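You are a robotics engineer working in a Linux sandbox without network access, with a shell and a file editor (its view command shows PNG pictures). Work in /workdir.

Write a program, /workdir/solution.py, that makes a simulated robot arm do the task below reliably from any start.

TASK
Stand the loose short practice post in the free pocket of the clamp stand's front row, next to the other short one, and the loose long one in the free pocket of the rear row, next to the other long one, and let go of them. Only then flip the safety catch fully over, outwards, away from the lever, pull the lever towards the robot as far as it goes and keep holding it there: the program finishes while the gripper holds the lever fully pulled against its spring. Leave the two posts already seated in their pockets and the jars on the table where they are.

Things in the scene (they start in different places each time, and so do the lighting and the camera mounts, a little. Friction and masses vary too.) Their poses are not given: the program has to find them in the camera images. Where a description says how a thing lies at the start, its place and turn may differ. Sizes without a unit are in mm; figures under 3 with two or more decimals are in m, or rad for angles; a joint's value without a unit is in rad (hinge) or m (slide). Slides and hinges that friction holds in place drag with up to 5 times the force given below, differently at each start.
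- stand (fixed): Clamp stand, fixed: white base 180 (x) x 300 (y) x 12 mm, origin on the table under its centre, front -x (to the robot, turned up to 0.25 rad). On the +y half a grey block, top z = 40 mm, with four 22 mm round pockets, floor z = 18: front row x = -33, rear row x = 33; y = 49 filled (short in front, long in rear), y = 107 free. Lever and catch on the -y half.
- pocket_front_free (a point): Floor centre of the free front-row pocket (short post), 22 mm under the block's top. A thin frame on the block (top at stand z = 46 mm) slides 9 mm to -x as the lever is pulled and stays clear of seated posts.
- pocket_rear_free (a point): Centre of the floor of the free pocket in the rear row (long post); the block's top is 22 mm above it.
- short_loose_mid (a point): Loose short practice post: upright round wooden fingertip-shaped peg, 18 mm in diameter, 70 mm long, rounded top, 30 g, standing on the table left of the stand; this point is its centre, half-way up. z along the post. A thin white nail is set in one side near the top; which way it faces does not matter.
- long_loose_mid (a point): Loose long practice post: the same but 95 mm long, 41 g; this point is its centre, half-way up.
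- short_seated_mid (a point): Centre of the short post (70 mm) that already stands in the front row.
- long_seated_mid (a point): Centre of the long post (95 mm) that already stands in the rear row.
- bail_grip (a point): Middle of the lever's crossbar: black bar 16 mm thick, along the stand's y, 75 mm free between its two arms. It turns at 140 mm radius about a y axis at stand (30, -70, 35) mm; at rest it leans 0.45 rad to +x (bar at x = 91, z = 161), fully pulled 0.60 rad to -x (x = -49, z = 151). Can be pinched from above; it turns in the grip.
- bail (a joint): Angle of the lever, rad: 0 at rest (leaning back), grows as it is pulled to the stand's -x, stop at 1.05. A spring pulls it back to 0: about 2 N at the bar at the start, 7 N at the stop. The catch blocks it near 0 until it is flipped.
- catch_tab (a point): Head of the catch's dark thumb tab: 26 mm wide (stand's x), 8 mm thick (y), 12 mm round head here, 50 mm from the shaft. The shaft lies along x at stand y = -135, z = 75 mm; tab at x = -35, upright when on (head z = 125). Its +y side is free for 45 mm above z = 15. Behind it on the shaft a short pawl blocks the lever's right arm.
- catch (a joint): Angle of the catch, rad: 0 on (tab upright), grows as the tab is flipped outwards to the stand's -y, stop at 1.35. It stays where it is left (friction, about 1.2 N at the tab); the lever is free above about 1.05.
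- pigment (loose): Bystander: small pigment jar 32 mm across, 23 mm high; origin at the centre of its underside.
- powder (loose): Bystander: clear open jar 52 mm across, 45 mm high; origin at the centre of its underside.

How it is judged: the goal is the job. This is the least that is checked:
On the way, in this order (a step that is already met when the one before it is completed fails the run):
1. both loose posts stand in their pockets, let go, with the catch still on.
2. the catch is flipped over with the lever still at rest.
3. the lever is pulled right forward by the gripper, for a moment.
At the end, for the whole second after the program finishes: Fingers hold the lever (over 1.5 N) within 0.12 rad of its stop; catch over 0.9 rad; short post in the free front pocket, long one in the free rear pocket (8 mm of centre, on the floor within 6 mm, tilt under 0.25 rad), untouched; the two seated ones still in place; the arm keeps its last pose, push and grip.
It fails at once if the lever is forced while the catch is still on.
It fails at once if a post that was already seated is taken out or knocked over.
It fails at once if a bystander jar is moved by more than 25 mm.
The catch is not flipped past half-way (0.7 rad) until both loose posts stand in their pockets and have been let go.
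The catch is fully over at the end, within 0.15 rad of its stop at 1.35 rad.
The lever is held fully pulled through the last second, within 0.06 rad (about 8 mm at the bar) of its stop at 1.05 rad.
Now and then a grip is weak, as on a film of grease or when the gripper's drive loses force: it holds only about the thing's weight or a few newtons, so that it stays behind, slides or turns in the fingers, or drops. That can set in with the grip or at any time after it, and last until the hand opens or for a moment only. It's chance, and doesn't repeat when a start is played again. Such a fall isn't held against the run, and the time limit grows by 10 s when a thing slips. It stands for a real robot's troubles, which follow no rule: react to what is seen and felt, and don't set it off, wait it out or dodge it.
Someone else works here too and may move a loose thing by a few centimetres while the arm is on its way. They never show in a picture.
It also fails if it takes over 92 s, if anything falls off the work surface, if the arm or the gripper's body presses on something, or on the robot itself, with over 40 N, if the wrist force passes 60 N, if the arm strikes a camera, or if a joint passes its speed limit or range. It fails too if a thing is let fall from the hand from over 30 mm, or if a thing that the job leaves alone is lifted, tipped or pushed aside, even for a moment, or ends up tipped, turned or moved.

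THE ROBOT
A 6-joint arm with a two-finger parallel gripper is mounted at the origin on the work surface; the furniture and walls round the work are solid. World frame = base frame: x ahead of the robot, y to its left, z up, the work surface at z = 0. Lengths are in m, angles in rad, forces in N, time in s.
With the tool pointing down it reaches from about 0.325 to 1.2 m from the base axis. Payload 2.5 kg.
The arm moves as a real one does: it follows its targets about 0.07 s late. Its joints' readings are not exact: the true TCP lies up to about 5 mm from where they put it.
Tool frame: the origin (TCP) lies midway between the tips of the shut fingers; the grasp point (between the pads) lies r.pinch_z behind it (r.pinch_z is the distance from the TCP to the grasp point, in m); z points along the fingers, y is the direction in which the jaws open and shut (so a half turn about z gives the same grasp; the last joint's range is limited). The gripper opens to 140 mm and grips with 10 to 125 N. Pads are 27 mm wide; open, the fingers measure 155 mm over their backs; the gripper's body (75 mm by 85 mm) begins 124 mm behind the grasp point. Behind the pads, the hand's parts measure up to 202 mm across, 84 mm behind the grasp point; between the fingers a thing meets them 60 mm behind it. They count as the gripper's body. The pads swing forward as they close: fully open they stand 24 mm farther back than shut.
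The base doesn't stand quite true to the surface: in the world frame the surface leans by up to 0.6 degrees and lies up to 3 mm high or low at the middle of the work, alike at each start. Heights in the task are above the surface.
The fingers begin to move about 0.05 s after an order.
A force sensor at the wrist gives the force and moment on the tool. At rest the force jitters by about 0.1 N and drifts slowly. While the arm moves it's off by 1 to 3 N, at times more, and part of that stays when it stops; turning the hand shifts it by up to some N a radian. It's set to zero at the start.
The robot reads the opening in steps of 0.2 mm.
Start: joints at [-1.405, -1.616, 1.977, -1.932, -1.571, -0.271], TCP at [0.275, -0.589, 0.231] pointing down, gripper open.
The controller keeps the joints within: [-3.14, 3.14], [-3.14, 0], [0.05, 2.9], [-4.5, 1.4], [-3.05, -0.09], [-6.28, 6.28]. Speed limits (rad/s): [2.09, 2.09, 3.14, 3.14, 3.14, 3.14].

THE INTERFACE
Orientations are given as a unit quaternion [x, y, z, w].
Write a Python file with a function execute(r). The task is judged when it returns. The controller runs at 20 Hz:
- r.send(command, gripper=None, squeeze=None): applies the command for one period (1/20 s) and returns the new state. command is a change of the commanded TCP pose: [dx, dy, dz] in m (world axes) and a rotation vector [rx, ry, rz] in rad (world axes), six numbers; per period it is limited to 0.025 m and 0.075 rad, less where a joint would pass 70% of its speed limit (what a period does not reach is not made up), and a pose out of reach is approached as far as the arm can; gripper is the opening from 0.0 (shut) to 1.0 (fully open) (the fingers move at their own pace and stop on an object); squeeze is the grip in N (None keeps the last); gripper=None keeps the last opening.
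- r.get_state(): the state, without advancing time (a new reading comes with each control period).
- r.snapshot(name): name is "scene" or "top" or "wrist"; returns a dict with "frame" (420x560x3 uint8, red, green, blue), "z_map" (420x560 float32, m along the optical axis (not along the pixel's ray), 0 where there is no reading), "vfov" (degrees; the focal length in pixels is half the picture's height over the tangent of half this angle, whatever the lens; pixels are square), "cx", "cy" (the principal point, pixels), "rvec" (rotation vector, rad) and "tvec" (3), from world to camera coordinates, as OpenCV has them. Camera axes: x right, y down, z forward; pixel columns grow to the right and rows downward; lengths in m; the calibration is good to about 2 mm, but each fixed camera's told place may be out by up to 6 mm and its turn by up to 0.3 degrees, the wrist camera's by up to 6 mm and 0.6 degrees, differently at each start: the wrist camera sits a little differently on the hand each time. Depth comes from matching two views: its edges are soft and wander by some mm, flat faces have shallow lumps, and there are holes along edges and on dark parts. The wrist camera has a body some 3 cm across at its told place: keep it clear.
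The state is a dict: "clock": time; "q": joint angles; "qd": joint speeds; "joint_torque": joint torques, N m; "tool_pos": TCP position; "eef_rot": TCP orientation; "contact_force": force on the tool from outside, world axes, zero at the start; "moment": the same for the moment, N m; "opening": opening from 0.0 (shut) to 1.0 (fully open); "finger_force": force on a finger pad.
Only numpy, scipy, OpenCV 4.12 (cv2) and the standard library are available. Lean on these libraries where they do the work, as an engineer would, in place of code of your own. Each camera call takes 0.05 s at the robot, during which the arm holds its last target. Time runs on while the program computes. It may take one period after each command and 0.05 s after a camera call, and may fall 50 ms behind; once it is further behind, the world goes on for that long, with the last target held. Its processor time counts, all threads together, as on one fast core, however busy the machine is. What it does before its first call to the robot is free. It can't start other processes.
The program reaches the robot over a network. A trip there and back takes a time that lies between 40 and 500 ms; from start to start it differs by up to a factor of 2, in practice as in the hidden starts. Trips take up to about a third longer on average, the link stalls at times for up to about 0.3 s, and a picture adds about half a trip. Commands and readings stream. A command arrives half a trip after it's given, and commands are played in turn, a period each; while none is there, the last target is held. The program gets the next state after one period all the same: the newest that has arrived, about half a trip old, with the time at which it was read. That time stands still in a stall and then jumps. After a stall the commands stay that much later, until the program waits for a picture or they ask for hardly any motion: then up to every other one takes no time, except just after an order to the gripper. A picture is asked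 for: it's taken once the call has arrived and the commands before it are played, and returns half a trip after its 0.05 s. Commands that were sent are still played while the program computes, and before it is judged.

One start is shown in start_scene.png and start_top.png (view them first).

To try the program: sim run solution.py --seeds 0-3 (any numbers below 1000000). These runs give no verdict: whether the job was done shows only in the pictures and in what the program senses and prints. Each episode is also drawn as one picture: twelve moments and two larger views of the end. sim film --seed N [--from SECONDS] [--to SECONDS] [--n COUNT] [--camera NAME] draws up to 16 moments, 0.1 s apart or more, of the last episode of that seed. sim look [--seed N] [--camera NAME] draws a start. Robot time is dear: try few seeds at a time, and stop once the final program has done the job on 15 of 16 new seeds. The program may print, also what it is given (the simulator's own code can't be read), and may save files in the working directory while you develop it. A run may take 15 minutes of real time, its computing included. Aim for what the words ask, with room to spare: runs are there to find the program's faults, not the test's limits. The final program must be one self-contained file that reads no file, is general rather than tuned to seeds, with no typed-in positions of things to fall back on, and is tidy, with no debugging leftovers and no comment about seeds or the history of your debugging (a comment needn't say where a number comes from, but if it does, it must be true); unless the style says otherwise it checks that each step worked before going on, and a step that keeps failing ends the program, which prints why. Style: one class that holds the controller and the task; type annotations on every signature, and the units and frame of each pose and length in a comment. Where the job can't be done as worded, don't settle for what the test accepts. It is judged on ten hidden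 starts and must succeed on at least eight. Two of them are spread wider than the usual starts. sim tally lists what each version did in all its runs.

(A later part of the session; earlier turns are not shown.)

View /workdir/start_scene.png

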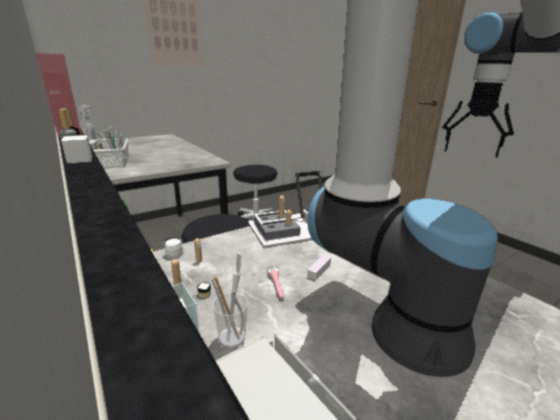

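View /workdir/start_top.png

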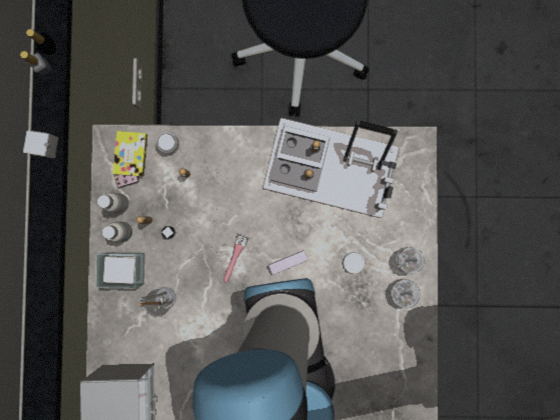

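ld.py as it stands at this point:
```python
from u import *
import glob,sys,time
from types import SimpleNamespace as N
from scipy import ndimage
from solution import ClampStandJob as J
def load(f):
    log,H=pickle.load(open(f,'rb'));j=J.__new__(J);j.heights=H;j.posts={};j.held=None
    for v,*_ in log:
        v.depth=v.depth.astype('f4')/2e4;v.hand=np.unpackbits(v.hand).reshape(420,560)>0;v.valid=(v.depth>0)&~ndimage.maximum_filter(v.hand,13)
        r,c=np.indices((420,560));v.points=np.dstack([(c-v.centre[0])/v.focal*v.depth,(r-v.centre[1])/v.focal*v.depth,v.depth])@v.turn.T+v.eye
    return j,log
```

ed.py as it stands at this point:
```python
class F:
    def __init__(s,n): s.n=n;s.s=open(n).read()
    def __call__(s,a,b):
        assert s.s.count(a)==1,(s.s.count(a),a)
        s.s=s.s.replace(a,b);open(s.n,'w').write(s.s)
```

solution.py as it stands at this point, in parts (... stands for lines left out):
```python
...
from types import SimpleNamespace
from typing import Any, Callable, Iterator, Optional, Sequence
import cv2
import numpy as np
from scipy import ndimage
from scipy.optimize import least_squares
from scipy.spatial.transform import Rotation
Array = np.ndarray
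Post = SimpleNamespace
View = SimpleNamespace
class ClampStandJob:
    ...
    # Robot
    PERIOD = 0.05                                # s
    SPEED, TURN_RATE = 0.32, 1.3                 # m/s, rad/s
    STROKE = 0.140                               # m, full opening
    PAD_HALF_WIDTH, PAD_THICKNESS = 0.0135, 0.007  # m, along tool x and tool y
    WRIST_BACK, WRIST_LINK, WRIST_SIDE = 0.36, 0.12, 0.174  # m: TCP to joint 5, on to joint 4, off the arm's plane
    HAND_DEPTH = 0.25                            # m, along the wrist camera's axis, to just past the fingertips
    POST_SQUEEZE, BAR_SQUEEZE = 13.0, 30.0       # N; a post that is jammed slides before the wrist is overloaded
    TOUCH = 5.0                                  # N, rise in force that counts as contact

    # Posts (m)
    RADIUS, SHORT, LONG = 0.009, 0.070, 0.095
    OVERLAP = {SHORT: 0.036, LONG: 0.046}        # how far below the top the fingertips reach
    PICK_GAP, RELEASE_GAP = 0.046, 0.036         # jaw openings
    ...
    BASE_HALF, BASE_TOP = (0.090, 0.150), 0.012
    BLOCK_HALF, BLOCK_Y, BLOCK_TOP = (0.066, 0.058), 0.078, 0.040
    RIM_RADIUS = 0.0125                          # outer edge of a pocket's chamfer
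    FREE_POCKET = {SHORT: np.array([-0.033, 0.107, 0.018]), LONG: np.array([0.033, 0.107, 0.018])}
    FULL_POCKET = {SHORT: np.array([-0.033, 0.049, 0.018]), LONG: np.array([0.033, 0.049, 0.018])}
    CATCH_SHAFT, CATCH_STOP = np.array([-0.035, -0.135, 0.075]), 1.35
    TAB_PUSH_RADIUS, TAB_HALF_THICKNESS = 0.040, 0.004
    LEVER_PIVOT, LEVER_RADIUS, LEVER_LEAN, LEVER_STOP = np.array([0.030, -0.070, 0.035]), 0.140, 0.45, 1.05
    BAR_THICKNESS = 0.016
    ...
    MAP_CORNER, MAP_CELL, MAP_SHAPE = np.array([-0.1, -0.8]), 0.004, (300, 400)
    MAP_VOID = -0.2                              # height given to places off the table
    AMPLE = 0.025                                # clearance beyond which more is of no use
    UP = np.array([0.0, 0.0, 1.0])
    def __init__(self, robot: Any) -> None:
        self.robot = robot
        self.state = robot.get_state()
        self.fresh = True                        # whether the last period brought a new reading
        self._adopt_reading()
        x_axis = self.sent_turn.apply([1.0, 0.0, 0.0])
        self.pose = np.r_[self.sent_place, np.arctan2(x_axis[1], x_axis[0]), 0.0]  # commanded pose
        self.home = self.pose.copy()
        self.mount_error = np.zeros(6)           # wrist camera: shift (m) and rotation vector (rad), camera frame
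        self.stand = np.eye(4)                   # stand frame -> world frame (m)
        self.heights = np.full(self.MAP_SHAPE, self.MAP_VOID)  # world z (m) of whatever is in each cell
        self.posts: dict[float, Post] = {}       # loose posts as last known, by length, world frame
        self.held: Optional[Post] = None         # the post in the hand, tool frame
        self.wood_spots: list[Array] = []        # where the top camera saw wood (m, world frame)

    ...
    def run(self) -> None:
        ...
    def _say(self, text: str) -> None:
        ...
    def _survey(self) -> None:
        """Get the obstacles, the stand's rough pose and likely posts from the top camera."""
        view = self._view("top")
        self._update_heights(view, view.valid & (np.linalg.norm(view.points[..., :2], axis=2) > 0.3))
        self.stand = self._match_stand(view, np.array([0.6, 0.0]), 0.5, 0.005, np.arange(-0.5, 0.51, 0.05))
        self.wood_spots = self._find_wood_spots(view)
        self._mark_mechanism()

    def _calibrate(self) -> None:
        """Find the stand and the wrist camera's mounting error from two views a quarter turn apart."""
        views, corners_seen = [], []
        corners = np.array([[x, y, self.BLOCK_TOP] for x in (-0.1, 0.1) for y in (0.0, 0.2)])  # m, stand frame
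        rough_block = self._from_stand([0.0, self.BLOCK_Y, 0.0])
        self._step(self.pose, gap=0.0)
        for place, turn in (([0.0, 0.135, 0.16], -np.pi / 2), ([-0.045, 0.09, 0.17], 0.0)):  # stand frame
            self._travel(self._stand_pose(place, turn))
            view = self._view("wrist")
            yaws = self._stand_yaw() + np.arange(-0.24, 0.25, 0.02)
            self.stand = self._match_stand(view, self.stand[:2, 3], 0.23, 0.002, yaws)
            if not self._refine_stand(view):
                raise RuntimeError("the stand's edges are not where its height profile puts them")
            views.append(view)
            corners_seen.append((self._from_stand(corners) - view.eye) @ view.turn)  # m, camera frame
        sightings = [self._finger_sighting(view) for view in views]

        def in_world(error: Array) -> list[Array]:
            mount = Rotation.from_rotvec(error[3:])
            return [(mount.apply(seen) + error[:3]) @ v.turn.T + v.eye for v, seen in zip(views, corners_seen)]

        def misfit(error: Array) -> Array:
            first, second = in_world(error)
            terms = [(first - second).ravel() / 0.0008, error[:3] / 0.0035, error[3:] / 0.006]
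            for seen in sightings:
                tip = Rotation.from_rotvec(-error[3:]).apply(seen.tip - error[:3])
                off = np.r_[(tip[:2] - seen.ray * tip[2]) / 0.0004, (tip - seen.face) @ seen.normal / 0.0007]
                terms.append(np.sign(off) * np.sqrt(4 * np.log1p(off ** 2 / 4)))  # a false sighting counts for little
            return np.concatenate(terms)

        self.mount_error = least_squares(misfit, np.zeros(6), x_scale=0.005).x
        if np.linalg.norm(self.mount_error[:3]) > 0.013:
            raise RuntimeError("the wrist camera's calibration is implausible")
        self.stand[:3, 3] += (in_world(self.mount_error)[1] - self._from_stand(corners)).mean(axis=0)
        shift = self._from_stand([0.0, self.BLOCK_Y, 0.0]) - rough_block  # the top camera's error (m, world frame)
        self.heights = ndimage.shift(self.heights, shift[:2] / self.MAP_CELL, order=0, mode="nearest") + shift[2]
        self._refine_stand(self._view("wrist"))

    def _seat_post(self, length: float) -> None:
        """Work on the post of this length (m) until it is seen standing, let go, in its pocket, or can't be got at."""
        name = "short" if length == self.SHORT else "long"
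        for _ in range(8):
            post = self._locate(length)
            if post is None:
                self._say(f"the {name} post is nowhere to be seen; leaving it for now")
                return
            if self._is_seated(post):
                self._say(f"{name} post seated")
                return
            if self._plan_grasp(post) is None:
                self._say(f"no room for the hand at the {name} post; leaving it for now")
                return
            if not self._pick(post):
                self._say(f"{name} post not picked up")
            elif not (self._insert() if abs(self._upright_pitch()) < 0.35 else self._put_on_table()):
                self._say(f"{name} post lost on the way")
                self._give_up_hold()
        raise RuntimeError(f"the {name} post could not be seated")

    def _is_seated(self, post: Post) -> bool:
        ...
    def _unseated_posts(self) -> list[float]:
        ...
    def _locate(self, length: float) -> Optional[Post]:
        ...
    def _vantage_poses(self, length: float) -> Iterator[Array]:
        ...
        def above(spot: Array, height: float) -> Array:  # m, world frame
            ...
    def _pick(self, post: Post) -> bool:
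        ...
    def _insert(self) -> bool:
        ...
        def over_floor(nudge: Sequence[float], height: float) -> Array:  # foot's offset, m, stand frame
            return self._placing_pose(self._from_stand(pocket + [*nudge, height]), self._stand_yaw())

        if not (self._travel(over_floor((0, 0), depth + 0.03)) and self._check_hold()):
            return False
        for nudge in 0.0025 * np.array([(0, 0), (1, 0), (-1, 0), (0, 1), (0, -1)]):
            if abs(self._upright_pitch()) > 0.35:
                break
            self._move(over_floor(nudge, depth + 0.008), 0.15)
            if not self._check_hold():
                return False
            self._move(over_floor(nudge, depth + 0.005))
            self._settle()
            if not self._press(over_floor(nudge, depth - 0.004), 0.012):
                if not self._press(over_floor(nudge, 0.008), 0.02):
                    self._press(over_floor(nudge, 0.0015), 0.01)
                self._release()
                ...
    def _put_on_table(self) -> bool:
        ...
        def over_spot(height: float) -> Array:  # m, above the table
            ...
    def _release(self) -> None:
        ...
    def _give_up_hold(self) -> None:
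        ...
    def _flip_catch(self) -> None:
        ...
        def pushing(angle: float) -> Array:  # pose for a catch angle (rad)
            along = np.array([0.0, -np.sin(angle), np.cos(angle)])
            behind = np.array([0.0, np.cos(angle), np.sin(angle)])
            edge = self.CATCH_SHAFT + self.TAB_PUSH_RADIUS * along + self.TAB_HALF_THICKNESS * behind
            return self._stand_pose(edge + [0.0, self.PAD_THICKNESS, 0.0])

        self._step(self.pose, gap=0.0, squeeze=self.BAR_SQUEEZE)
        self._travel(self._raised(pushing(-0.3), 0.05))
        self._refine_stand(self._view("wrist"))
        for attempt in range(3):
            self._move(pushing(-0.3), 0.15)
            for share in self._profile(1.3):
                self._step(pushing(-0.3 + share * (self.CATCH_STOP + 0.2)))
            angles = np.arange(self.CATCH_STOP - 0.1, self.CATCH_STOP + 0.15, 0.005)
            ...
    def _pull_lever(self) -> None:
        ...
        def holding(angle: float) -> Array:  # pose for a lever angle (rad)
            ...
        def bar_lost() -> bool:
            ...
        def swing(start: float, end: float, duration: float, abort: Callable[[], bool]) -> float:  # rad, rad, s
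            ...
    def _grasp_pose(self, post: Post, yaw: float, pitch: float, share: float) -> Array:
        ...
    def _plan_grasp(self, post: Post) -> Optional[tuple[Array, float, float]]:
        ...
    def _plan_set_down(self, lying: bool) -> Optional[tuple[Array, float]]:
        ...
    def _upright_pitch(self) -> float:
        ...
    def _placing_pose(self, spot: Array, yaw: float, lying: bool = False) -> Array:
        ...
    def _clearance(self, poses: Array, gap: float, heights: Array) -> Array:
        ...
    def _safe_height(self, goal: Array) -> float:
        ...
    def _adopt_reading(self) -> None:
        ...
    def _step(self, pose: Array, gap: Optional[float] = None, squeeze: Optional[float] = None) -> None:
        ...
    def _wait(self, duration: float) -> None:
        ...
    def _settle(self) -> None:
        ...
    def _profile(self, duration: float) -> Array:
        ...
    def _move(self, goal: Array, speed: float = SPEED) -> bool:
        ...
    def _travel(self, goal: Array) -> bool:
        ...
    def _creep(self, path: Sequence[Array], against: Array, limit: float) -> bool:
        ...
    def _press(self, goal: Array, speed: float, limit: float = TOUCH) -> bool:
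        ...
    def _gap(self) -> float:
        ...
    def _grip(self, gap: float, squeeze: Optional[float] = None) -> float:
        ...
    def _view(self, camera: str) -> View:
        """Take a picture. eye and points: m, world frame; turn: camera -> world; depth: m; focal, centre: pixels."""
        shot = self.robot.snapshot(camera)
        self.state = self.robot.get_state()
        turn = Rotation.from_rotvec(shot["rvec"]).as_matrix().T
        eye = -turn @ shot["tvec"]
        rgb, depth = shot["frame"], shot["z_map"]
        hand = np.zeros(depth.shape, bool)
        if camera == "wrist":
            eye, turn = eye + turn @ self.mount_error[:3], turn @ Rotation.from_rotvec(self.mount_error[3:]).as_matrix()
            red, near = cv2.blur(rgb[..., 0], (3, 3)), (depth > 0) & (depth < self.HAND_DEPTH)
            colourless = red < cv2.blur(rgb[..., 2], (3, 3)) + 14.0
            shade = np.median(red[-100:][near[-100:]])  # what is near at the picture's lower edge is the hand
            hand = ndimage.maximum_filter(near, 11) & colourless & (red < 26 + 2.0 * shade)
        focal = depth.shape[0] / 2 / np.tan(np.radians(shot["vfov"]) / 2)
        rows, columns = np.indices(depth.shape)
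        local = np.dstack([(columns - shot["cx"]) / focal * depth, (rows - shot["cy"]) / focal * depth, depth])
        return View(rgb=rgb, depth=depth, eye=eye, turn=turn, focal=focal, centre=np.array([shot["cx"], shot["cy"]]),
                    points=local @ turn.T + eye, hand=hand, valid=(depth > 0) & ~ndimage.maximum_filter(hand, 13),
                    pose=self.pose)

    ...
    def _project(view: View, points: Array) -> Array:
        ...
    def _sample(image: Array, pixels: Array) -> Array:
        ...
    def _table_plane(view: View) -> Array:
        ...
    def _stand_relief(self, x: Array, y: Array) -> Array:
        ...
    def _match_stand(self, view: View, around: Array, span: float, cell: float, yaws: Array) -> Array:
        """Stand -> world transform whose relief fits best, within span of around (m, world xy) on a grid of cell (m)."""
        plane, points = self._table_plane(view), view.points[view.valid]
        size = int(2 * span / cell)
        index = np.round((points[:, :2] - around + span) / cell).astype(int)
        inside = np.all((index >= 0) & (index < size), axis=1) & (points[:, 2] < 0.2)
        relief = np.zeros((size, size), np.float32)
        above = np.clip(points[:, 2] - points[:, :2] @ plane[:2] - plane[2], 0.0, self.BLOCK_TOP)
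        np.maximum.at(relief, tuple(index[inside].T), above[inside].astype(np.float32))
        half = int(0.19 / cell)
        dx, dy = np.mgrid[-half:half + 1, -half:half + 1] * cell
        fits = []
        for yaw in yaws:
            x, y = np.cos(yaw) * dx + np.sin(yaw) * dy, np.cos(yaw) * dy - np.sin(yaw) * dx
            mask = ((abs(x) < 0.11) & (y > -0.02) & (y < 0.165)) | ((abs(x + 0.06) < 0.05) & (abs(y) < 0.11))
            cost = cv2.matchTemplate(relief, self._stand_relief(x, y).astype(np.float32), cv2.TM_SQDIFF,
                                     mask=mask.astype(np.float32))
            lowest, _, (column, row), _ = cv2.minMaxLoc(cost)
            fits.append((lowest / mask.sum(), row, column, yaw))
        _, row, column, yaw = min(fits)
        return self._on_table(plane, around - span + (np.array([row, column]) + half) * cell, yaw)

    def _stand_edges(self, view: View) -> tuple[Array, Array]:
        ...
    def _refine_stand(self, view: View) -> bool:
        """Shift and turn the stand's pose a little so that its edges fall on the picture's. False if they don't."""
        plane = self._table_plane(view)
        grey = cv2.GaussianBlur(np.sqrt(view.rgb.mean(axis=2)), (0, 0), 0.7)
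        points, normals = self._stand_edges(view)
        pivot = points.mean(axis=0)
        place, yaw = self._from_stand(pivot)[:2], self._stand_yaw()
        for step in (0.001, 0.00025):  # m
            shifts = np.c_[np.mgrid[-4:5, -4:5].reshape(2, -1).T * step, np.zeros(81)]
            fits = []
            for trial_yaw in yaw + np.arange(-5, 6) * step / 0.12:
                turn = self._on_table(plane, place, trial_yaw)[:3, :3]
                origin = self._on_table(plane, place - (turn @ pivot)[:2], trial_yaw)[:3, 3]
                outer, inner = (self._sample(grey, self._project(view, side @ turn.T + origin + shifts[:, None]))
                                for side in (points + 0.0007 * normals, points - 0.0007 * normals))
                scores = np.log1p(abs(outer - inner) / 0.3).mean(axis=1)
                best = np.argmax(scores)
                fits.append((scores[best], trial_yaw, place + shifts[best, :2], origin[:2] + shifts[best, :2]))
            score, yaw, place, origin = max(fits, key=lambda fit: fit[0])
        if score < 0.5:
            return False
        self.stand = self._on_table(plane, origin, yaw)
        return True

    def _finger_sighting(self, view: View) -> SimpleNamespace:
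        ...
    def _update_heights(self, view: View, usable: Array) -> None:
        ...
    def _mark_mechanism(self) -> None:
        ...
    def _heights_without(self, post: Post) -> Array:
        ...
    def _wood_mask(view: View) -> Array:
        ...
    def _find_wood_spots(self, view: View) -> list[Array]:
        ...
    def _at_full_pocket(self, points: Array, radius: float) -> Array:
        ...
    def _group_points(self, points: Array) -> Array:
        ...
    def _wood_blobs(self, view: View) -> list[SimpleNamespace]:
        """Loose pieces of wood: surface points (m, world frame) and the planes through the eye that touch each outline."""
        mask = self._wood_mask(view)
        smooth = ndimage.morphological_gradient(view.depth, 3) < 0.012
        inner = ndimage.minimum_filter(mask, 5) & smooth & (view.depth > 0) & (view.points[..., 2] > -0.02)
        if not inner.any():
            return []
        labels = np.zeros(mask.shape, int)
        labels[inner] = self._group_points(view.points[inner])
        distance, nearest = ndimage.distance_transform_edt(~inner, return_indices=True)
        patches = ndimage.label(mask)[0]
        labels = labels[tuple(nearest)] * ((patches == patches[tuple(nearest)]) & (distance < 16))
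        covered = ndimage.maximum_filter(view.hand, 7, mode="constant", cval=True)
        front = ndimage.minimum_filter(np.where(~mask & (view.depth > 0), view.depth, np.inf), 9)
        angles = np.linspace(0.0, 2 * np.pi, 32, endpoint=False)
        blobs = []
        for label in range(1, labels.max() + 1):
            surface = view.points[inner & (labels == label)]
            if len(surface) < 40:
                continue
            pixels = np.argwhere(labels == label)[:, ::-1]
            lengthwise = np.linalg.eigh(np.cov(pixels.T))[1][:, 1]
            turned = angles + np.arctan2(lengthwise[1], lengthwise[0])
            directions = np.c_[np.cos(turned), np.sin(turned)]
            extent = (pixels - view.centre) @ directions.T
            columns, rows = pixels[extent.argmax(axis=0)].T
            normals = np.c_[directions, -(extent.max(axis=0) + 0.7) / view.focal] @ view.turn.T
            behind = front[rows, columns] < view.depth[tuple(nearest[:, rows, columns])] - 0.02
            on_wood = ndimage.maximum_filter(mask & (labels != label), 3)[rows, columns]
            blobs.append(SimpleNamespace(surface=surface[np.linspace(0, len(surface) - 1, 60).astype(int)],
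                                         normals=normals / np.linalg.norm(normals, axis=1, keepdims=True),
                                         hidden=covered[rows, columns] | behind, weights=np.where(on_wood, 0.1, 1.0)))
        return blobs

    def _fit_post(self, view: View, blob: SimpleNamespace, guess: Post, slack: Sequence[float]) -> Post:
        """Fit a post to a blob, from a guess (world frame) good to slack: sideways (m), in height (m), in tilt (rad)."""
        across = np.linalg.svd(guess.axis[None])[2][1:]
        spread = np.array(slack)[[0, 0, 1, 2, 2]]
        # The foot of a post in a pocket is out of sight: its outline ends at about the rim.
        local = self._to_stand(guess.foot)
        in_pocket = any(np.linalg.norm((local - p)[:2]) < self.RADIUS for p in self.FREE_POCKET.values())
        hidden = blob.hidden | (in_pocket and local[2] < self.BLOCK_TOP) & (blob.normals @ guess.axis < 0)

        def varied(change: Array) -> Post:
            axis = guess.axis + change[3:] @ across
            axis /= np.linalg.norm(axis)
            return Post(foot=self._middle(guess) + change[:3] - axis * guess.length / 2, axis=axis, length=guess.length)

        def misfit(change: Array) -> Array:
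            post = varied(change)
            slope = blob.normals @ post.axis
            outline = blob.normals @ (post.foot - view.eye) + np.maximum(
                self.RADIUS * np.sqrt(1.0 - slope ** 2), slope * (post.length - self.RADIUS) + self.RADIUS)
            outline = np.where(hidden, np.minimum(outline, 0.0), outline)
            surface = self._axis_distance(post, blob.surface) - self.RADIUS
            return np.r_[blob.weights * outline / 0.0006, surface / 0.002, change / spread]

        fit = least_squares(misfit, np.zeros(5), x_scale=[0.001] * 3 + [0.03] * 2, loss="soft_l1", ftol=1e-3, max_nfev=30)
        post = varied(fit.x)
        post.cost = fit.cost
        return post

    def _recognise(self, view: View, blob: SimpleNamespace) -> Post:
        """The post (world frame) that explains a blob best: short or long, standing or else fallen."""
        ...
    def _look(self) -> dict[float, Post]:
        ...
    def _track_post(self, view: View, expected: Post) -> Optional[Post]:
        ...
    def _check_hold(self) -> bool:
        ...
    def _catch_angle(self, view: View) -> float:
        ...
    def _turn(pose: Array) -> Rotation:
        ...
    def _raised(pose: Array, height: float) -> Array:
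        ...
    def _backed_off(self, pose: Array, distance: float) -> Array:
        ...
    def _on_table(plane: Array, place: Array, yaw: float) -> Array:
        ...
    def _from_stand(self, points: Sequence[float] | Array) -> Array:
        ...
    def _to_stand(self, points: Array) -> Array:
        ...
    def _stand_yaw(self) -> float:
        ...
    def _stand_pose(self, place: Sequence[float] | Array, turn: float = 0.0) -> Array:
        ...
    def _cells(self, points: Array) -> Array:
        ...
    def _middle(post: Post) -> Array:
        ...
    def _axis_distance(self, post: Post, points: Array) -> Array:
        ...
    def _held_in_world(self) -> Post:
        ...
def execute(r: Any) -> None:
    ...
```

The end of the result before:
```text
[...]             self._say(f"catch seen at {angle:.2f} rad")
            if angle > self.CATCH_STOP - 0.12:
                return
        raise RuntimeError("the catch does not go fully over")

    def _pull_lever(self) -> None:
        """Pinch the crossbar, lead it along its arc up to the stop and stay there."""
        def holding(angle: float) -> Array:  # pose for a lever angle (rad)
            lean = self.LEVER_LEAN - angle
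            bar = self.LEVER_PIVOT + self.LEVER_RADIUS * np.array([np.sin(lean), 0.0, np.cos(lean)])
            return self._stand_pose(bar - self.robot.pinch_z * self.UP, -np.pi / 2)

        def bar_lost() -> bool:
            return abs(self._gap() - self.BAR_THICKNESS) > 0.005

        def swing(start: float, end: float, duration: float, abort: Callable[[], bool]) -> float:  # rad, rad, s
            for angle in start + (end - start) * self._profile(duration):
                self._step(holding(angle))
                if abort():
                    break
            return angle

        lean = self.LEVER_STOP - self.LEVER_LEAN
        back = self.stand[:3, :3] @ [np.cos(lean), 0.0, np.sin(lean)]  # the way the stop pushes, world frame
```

```bash
cd /workdir; cat > t6.py <<'E'
from ld import *
import copy,solution,inspect
src=inspect.getsource(J._refine_stand).replace("if score < 0.5:","self.score=score\n        if score < 0.5:")
import textwrap;exec(textwrap.dedent(src),solution.__dict__);J._refine_stand=solution._refine_stand
for f,k in {'461_6':23,'539_-83':24,'497_-58':29,'489_-141':30,'526_-16':30,'533_-14':35,'533_-66':50}.items():
    j,log=load(f'd/r{f}.pkl');S=log[3][1];j.stand=S;c=j._from_stand([0,.1,0]);A=[]
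    for v,*_ in log[3:]:
        if v.eye[2]<1 and np.linalg.norm(v.pose[:2]-c[:2])<.06 and abs(v.pose[4])<.05 and abs(v.pose[3]-j._stand_yaw())<.1:
            p=j._table_plane(v);A.append((v.eye[2],p@[*c[:2],1]))
    A=np.array(A);out=[]
    for i,st in((1,log[2][1]),(3,S)):
        v=log[i][0];sc=[];ss=np.arange(-.02,.021,.004)
        for s in ss:
            w=copy.copy(v);w.points=v.eye+(v.points-v.eye)*(1+s);j.stand=st.copy();j.stand[2,3]-=s*.39;j._refine_stand(w);sc.append(j.score)
        m=np.argmax(sc);q=np.polyfit(ss[max(m-2,0):m+3],sc[max(m-2,0):m+3],2);out.append(-q[1]/2/q[0]*100)
    print(f,'catch mm',round((k-24)*.2,1),'by height %',round(np.polyfit(*A.T,1)[0]*100,2),round(np.ptp(A[:,0]),3),'by edges %',np.array(out))
E
python3 t6.py
```

```text
461_6 catch mm -0.2 by height % -0.12 0.091 by edges % [1.2887 0.9118]
539_-83 catch mm 0.0 by height % 0.54 0.086 by edges % [0.9863 1.2127]
497_-58 catch mm 1.0 by height % -0.05 0.09 by edges % [1.0154 1.1819]
489_-141 catch mm 1.2 by height % 0.65 0.087 by edges % [1.3175 1.3868]
526_-16 catch mm 1.2 by height % 0.49 0.091 by edges % [1.2122 1.1207]
533_-14 catch mm 2.2 by height % 0.68 0.091 by edges % [1.1632 1.5237]
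533_-66 catch mm 5.2 by height % 1.07 0.088 by edges % [1.8044 1.8938]
```

```bash
cd /workdir; python3 - <<'E'
from ed import F
rep=F('solution.py')
rep("# N; a post that is jammed slides before the wrist is overloaded","# N; light on a post, to limit the force if it jams")
rep("""        self.stand = np.eye(4) ""","""        self.depth_scale = 1.0                   # wrist camera: true depth over told depth
        self.stand = np.eye(4) """)
rep("""        for place, turn in (([0.0, 0.135, 0.16], -np.pi / 2), ([-0.045, 0.09, 0.17], 0.0)):  # stand frame
            self._travel(self._stand_pose(place, turn))
""","""        stations = (([0.0, 0.135, 0.16], -np.pi / 2), ([-0.045, 0.09, 0.17], 0.0))  # TCP (m), turn (rad), stand frame
        self._scale_depth(self._stand_pose(*stations[0]))
        for place, turn in stations:
            self._travel(self._stand_pose(place, turn))
""")
rep("    def _seat_post(",'''    def _scale_depth(self, pose: Array) -> None:
        """Scale the wrist camera's depth so that the table keeps its height as the hand comes down to a pose."""
        drop, levels = 0.12, []  # m, world z
        for height in (drop, 0.0):
            self._travel(self._raised(pose, height))
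            view = self._view("wrist")
            levels.append(self._table_plane(view) @ [*view.eye[:2], 1.0])
        self.depth_scale = float(np.clip(drop / (drop + levels[1] - levels[0]), 0.985, 1.015))

    def _seat_post(''')
rep("""        if camera == "wrist":
""","""        if camera == "wrist":
            depth = depth * self.depth_scale
""")
rep("""            if not self._press(over_floor(nudge, depth - 0.004), 0.012):
                if not self._press(over_floor(nudge, 0.008), 0.02):
                    self._press(over_floor(nudge, 0.0015), 0.01)
""","""            self._press(over_floor(nudge, -0.002), 0.012)
            if self.pose[2] < over_floor(nudge, depth / 2)[2]:
""")
rep("self.CATCH_STOP + 0.2)))","self.CATCH_STOP + 0.15)))")
rep("np.arange(self.CATCH_STOP - 0.1, self.CATCH_STOP + 0.15, 0.005)","np.arange(self.CATCH_STOP - 0.15, self.CATCH_STOP + 0.22, 0.005)")
rep("Stand -> world transform whose relief fits best, within span of around (m, world xy) on a grid of cell (m).","Stand -> world transform whose relief fits best within span of around (m, world xy), to a cell (m).")
rep("Loose pieces of wood: surface points (m, world frame) and the planes through the eye that touch each outline.","Loose pieces of wood: surface points (m, world frame) and planes through the eye touching each outline.")
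rep("Fit a post to a blob, from a guess (world frame) good to slack: sideways (m), in height (m), in tilt (rad).","Fit a post to a blob, from a guess (world frame) good to slack: sideways (m), height (m), tilt (rad).")
rep("""loss="soft_l1", ftol=1e-3, max_nfev=30)""","""loss="soft_l1",
                            ftol=1e-3, max_nfev=30)""")
rep("""        self.stand = self._match_stand(view, np.array([0.6, 0.0]), 0.5, 0.005, np.arange(-0.5, 0.51, 0.05))
""","""        middle, span = np.array([0.6, 0.0]), 0.5  # m, world frame: the square metre in front of the robot
        self.stand = self._match_stand(view, middle, span, 0.005, np.arange(-0.5, 0.51, 0.05))
""")
rep=F('devtail.py')
rep("f'mount {","f'scale {s.depth_scale:.4f} mount {")
E
awk 'length>120' solution.py; cat solution.py devtail.py > dev.py; sim run dev.py --seeds 14,16 | grep -v 'grasp'
```

```text
seed 14: ran (49.99 s, 1.26 s of it while the program computed)
  peaks (forces smoothed over 0.04 s; joint_speed as a share of its limit): {'wrist_N': 21.67, 'joint_speed': 0.56}
  printed:
    [  4.3 s]   refine True [-0.63 -1.12 -0.  ] -0.004
    [  6.3 s]   refine True [-0.46  0.12  0.  ] 0.006
      tip [-1.61 -3.09] 3.78
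      tip [-1.61 -2.96] 3.76
    [  6.6 s]   refine True [-0.29 -0.08  0.33] 0.000
    [  6.6 s] scale 1.0090 mount [-2.22 -3.56 -1.01 -2.05  2.89  1.36] stand [531.37 -68.44   2.18] 0.182
    [  8.2 s]   look#6 0.07 [-30.13 356.99  -0.72] [ 0. -0.  1.] c9 | 0.095 [-57.89 396.17  -0.86] [ 0. -0.  1.] c9
    [  9.9 s]   look#7 0.07 [-29.69 356.96  -0.92] [ 0. -0.  1.] c8 | 0.095 [-57.46 396.16  -0.6 ] [ 0. -0.  1.] c8
    [ 11.5 s]   track#8 gap 46.0 [-0.25 -0.18  0.23] [ 0.02  0.   -1.  ] c4
    [ 12.7 s]   track#9 gap 17.1 [-0.08  0.04 -0.03] [ 0.01  0.01 -1.  ] c4
    [ 15.4 s]   track#10 gap 17.1 [-0.26  0.05  0.2 ] [ 0.01  0.01 -1.  ] c4
    [ 16.1 s]   track#11 gap 17.1 [-0.4  -0.04  0.37] [ 0.01  0.   -1.  ] c3
    [ 18.8 s]   creep True 49/49 left 0.0 gap 17.1 [-0.6 -0.5 -0.5 -0.7 -0.3 -0.4 -0.2 14.7]
    [ 20.0 s]   look#12 0.07 [-32.67 107.21  17.54] [ 0.01 -0.    1.  ] c4
    [ 20.0 s] short post seated
    [ 21.9 s]   look#13 0.095 [-58.03 395.86  -0.93] [ 0. -0.  1.] c8
    [ 23.2 s]   look#14 0.095 [-57.8  396.01  -0.94] [ 0. -0.  1.] c7
    [ 24.9 s]   track#15 gap 46.0 [-0.05 -0.03  0.14] [ 0.01  0.   -1.  ] c3
    [ 26.1 s]   track#16 gap 17.3 [-0.1   0.1   0.55] [ 0.01  0.   -1.  ] c3
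    [ 28.6 s]   track#17 gap 17.3 [-0.1   0.1  -0.23] [ 0.  0. -1.] c2
    [ 29.2 s]   track#18 gap 17.3 [-0.24  0.06  0.17] [ 0.01  0.   -1.  ] c3
    [ 32.0 s]   creep True 49/49 left 0.0 gap 17.3 [-0.5 -0.5 -0.4 -0.7 -0.7 -0.6 -0.6 15.1]
    [ 33.3 s]   look#19 0.07 [-32.93 107.59  17.79] [ 0.01 -0.    1.  ] c5 | 0.095 [ 34.05 107.    17.65] [-0. -0.  1.] c5
    [ 33.3 s] long post seated
    [ 34.3 s]   look#20 0.095 [ 33.52 106.37  17.71] [ 0. -0.  1.] c5 | 0.07 [-33.09 107.25  17.82] [ 0.01 -0.    1.  ] c4
    [ 35.7 s]   refine True [1.56 0.98 0.46] -0.004
    [ 40.1 s]   creep True 40/74 left 6.8 gap 0.0 [ 5.2  5.3  5.5  5.   5.   6.2  8.  10.7]
    [ 41.3 s] catch seen at 1.36 rad
    [ 48.2 s]   creep True 25/54 left 12.2 gap 14.3 [10.8 11.5 11.4 11.3 10.7 12.5 14.7 16.7]
    [ 48.6 s] lever held at its stop
    end {18: 23, 31: 15, 32: 22, 40: 12, 45: 17, 46: 15, 47: 12, 48: 20} [12.88  3.71 15.09] 34.20964926481247 0.01428
    /workdir/d/r532_-67.pkl
seed 16: ran (50.46 s, 1.17 s of it while the program computed)
  peaks (forces smoothed over 0.04 s; joint_speed as a share of its limit): {'wrist_N': 22.12, 'joint_speed': 0.46}; upsets: ['short_loose was moved 20 mm at 7.5 s']
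  printed:
    [  4.0 s]   refine True [-2.19 -2.26 -0.  ] -0.002
    [  6.1 s]   refine True [-0.4  -1.24  0.  ] 0.002
      tip [ 0.27 -5.11] 4.63
      tip [ 0.27 -4.84] 4.63
    [  6.4 s]   refine True [ 0.42  0.1  -0.37] 0.002
    [  6.4 s] scale 1.0002 mount [ 0.88 -4.25  1.3   2.67 -3.65 -2.31] stand [ 491.59 -164.28    1.58] -0.078
    [  8.0 s]   look#6 0.07 [ 77.15 496.71  -0.69] [ 0. -0.  1.] c11 | 0.095 [-24.21 384.28  -0.57] [ 0. -0.  1.] c11
    [  9.8 s]   look#7 0.07 [ 76.15 496.9   -0.56] [ 0. -0.  1.] c8
    [ 11.4 s]   track#8 gap 46.0 [-0.27 -0.    0.02] [ 0.02  0.   -1.  ] c5
    [ 12.5 s]   track#9 gap 17.1 [-0.07 -0.04  0.23] [ 0.01  0.   -1.  ] c3
    [ 15.3 s]   track#10 gap 17.1 [-0.29  0.07  0.42] [ 0.01 -0.   -1.  ] c2
    [ 15.9 s]   track#11 gap 17.1 [-0.35 -0.08  0.35] [ 0.01 -0.   -1.  ] c2
    [ 18.7 s]   creep True 49/49 left 0.0 gap 17.1 [ 0.1  0.   0.1 -0.1  0.2  0.1  0.3 16.3]
    [ 19.9 s]   look#12 0.07 [-33.42 107.15  17.65] [ 0.02 -0.01  1.  ] c5
    [ 19.9 s] short post seated
    [ 21.7 s]   look#13 0.095 [-24.38 384.31  -0.81] [ 0. -0.  1.] c11
    [ 22.8 s]   look#14 0.095 [-24.39 384.32  -0.71] [ 0. -0.  1.] c13
    [ 24.6 s]   track#15 gap 46.0 [-0.02  0.04  0.13] [ 0.01  0.   -1.  ] c3
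    [ 25.7 s]   track#16 gap 17.3 [0.18 0.08 0.27] [ 0.01 -0.   -1.  ] c3
    [ 28.1 s]   track#17 gap 17.3 [ 0.03 -0.02  0.11] [ 0.  0. -1.] c3
    [ 28.7 s]   track#18 gap 17.3 [-0.17  0.07  0.37] [ 0.01  0.   -1.  ] c2
    [ 31.5 s]   creep True 49/49 left 0.0 gap 17.3 [-0.3 -0.2 -0.4 -0.4 -0.  -0.   2.8 17.5]
    [ 32.8 s]   look#19 0.095 [ 32.03 107.47  17.78] [ 0.02 -0.01  1.  ] c7 | 0.07 [-33.67 107.48  17.74] [ 0.02 -0.    1.  ] c4
    [ 32.8 s] long post seated
    [ 33.8 s]   look#20 0.095 [ 33.69 106.12  18.06] [ 0. -0.  1.] c9 | 0.07 [-33.34 107.36  17.67] [ 0.02 -0.01  1.  ] c8
    [ 35.7 s]   refine True [1.48 1.26 0.43] 0.002
    [ 40.1 s]   creep True 41/74 left 7.0 gap -0.0 [ 7.9  8.   7.8  7.9  7.7  7.7  7.7 14.4]
    [ 41.4 s] catch seen at 1.35 rad
    [ 48.7 s]   creep True 26/54 left 11.8 gap 14.3 [10.3 10.5 10.4 10.   9.7 12.  14.1 16.3]
    [ 49.1 s] lever held at its stop
    end {18: 23, 31: 22, 40: 20, 45: 18, 46: 15, 48: 22, 49: 21} [13.66  2.71 16.63] 34.46139067411423 0.01428
    /workdir/d/r493_-163.pkl
seed 14 drawn, picture: /workdir/pics/film_31_14.png
seed 16 drawn, picture: /workdir/pics/film_31_16.png
2 run
```

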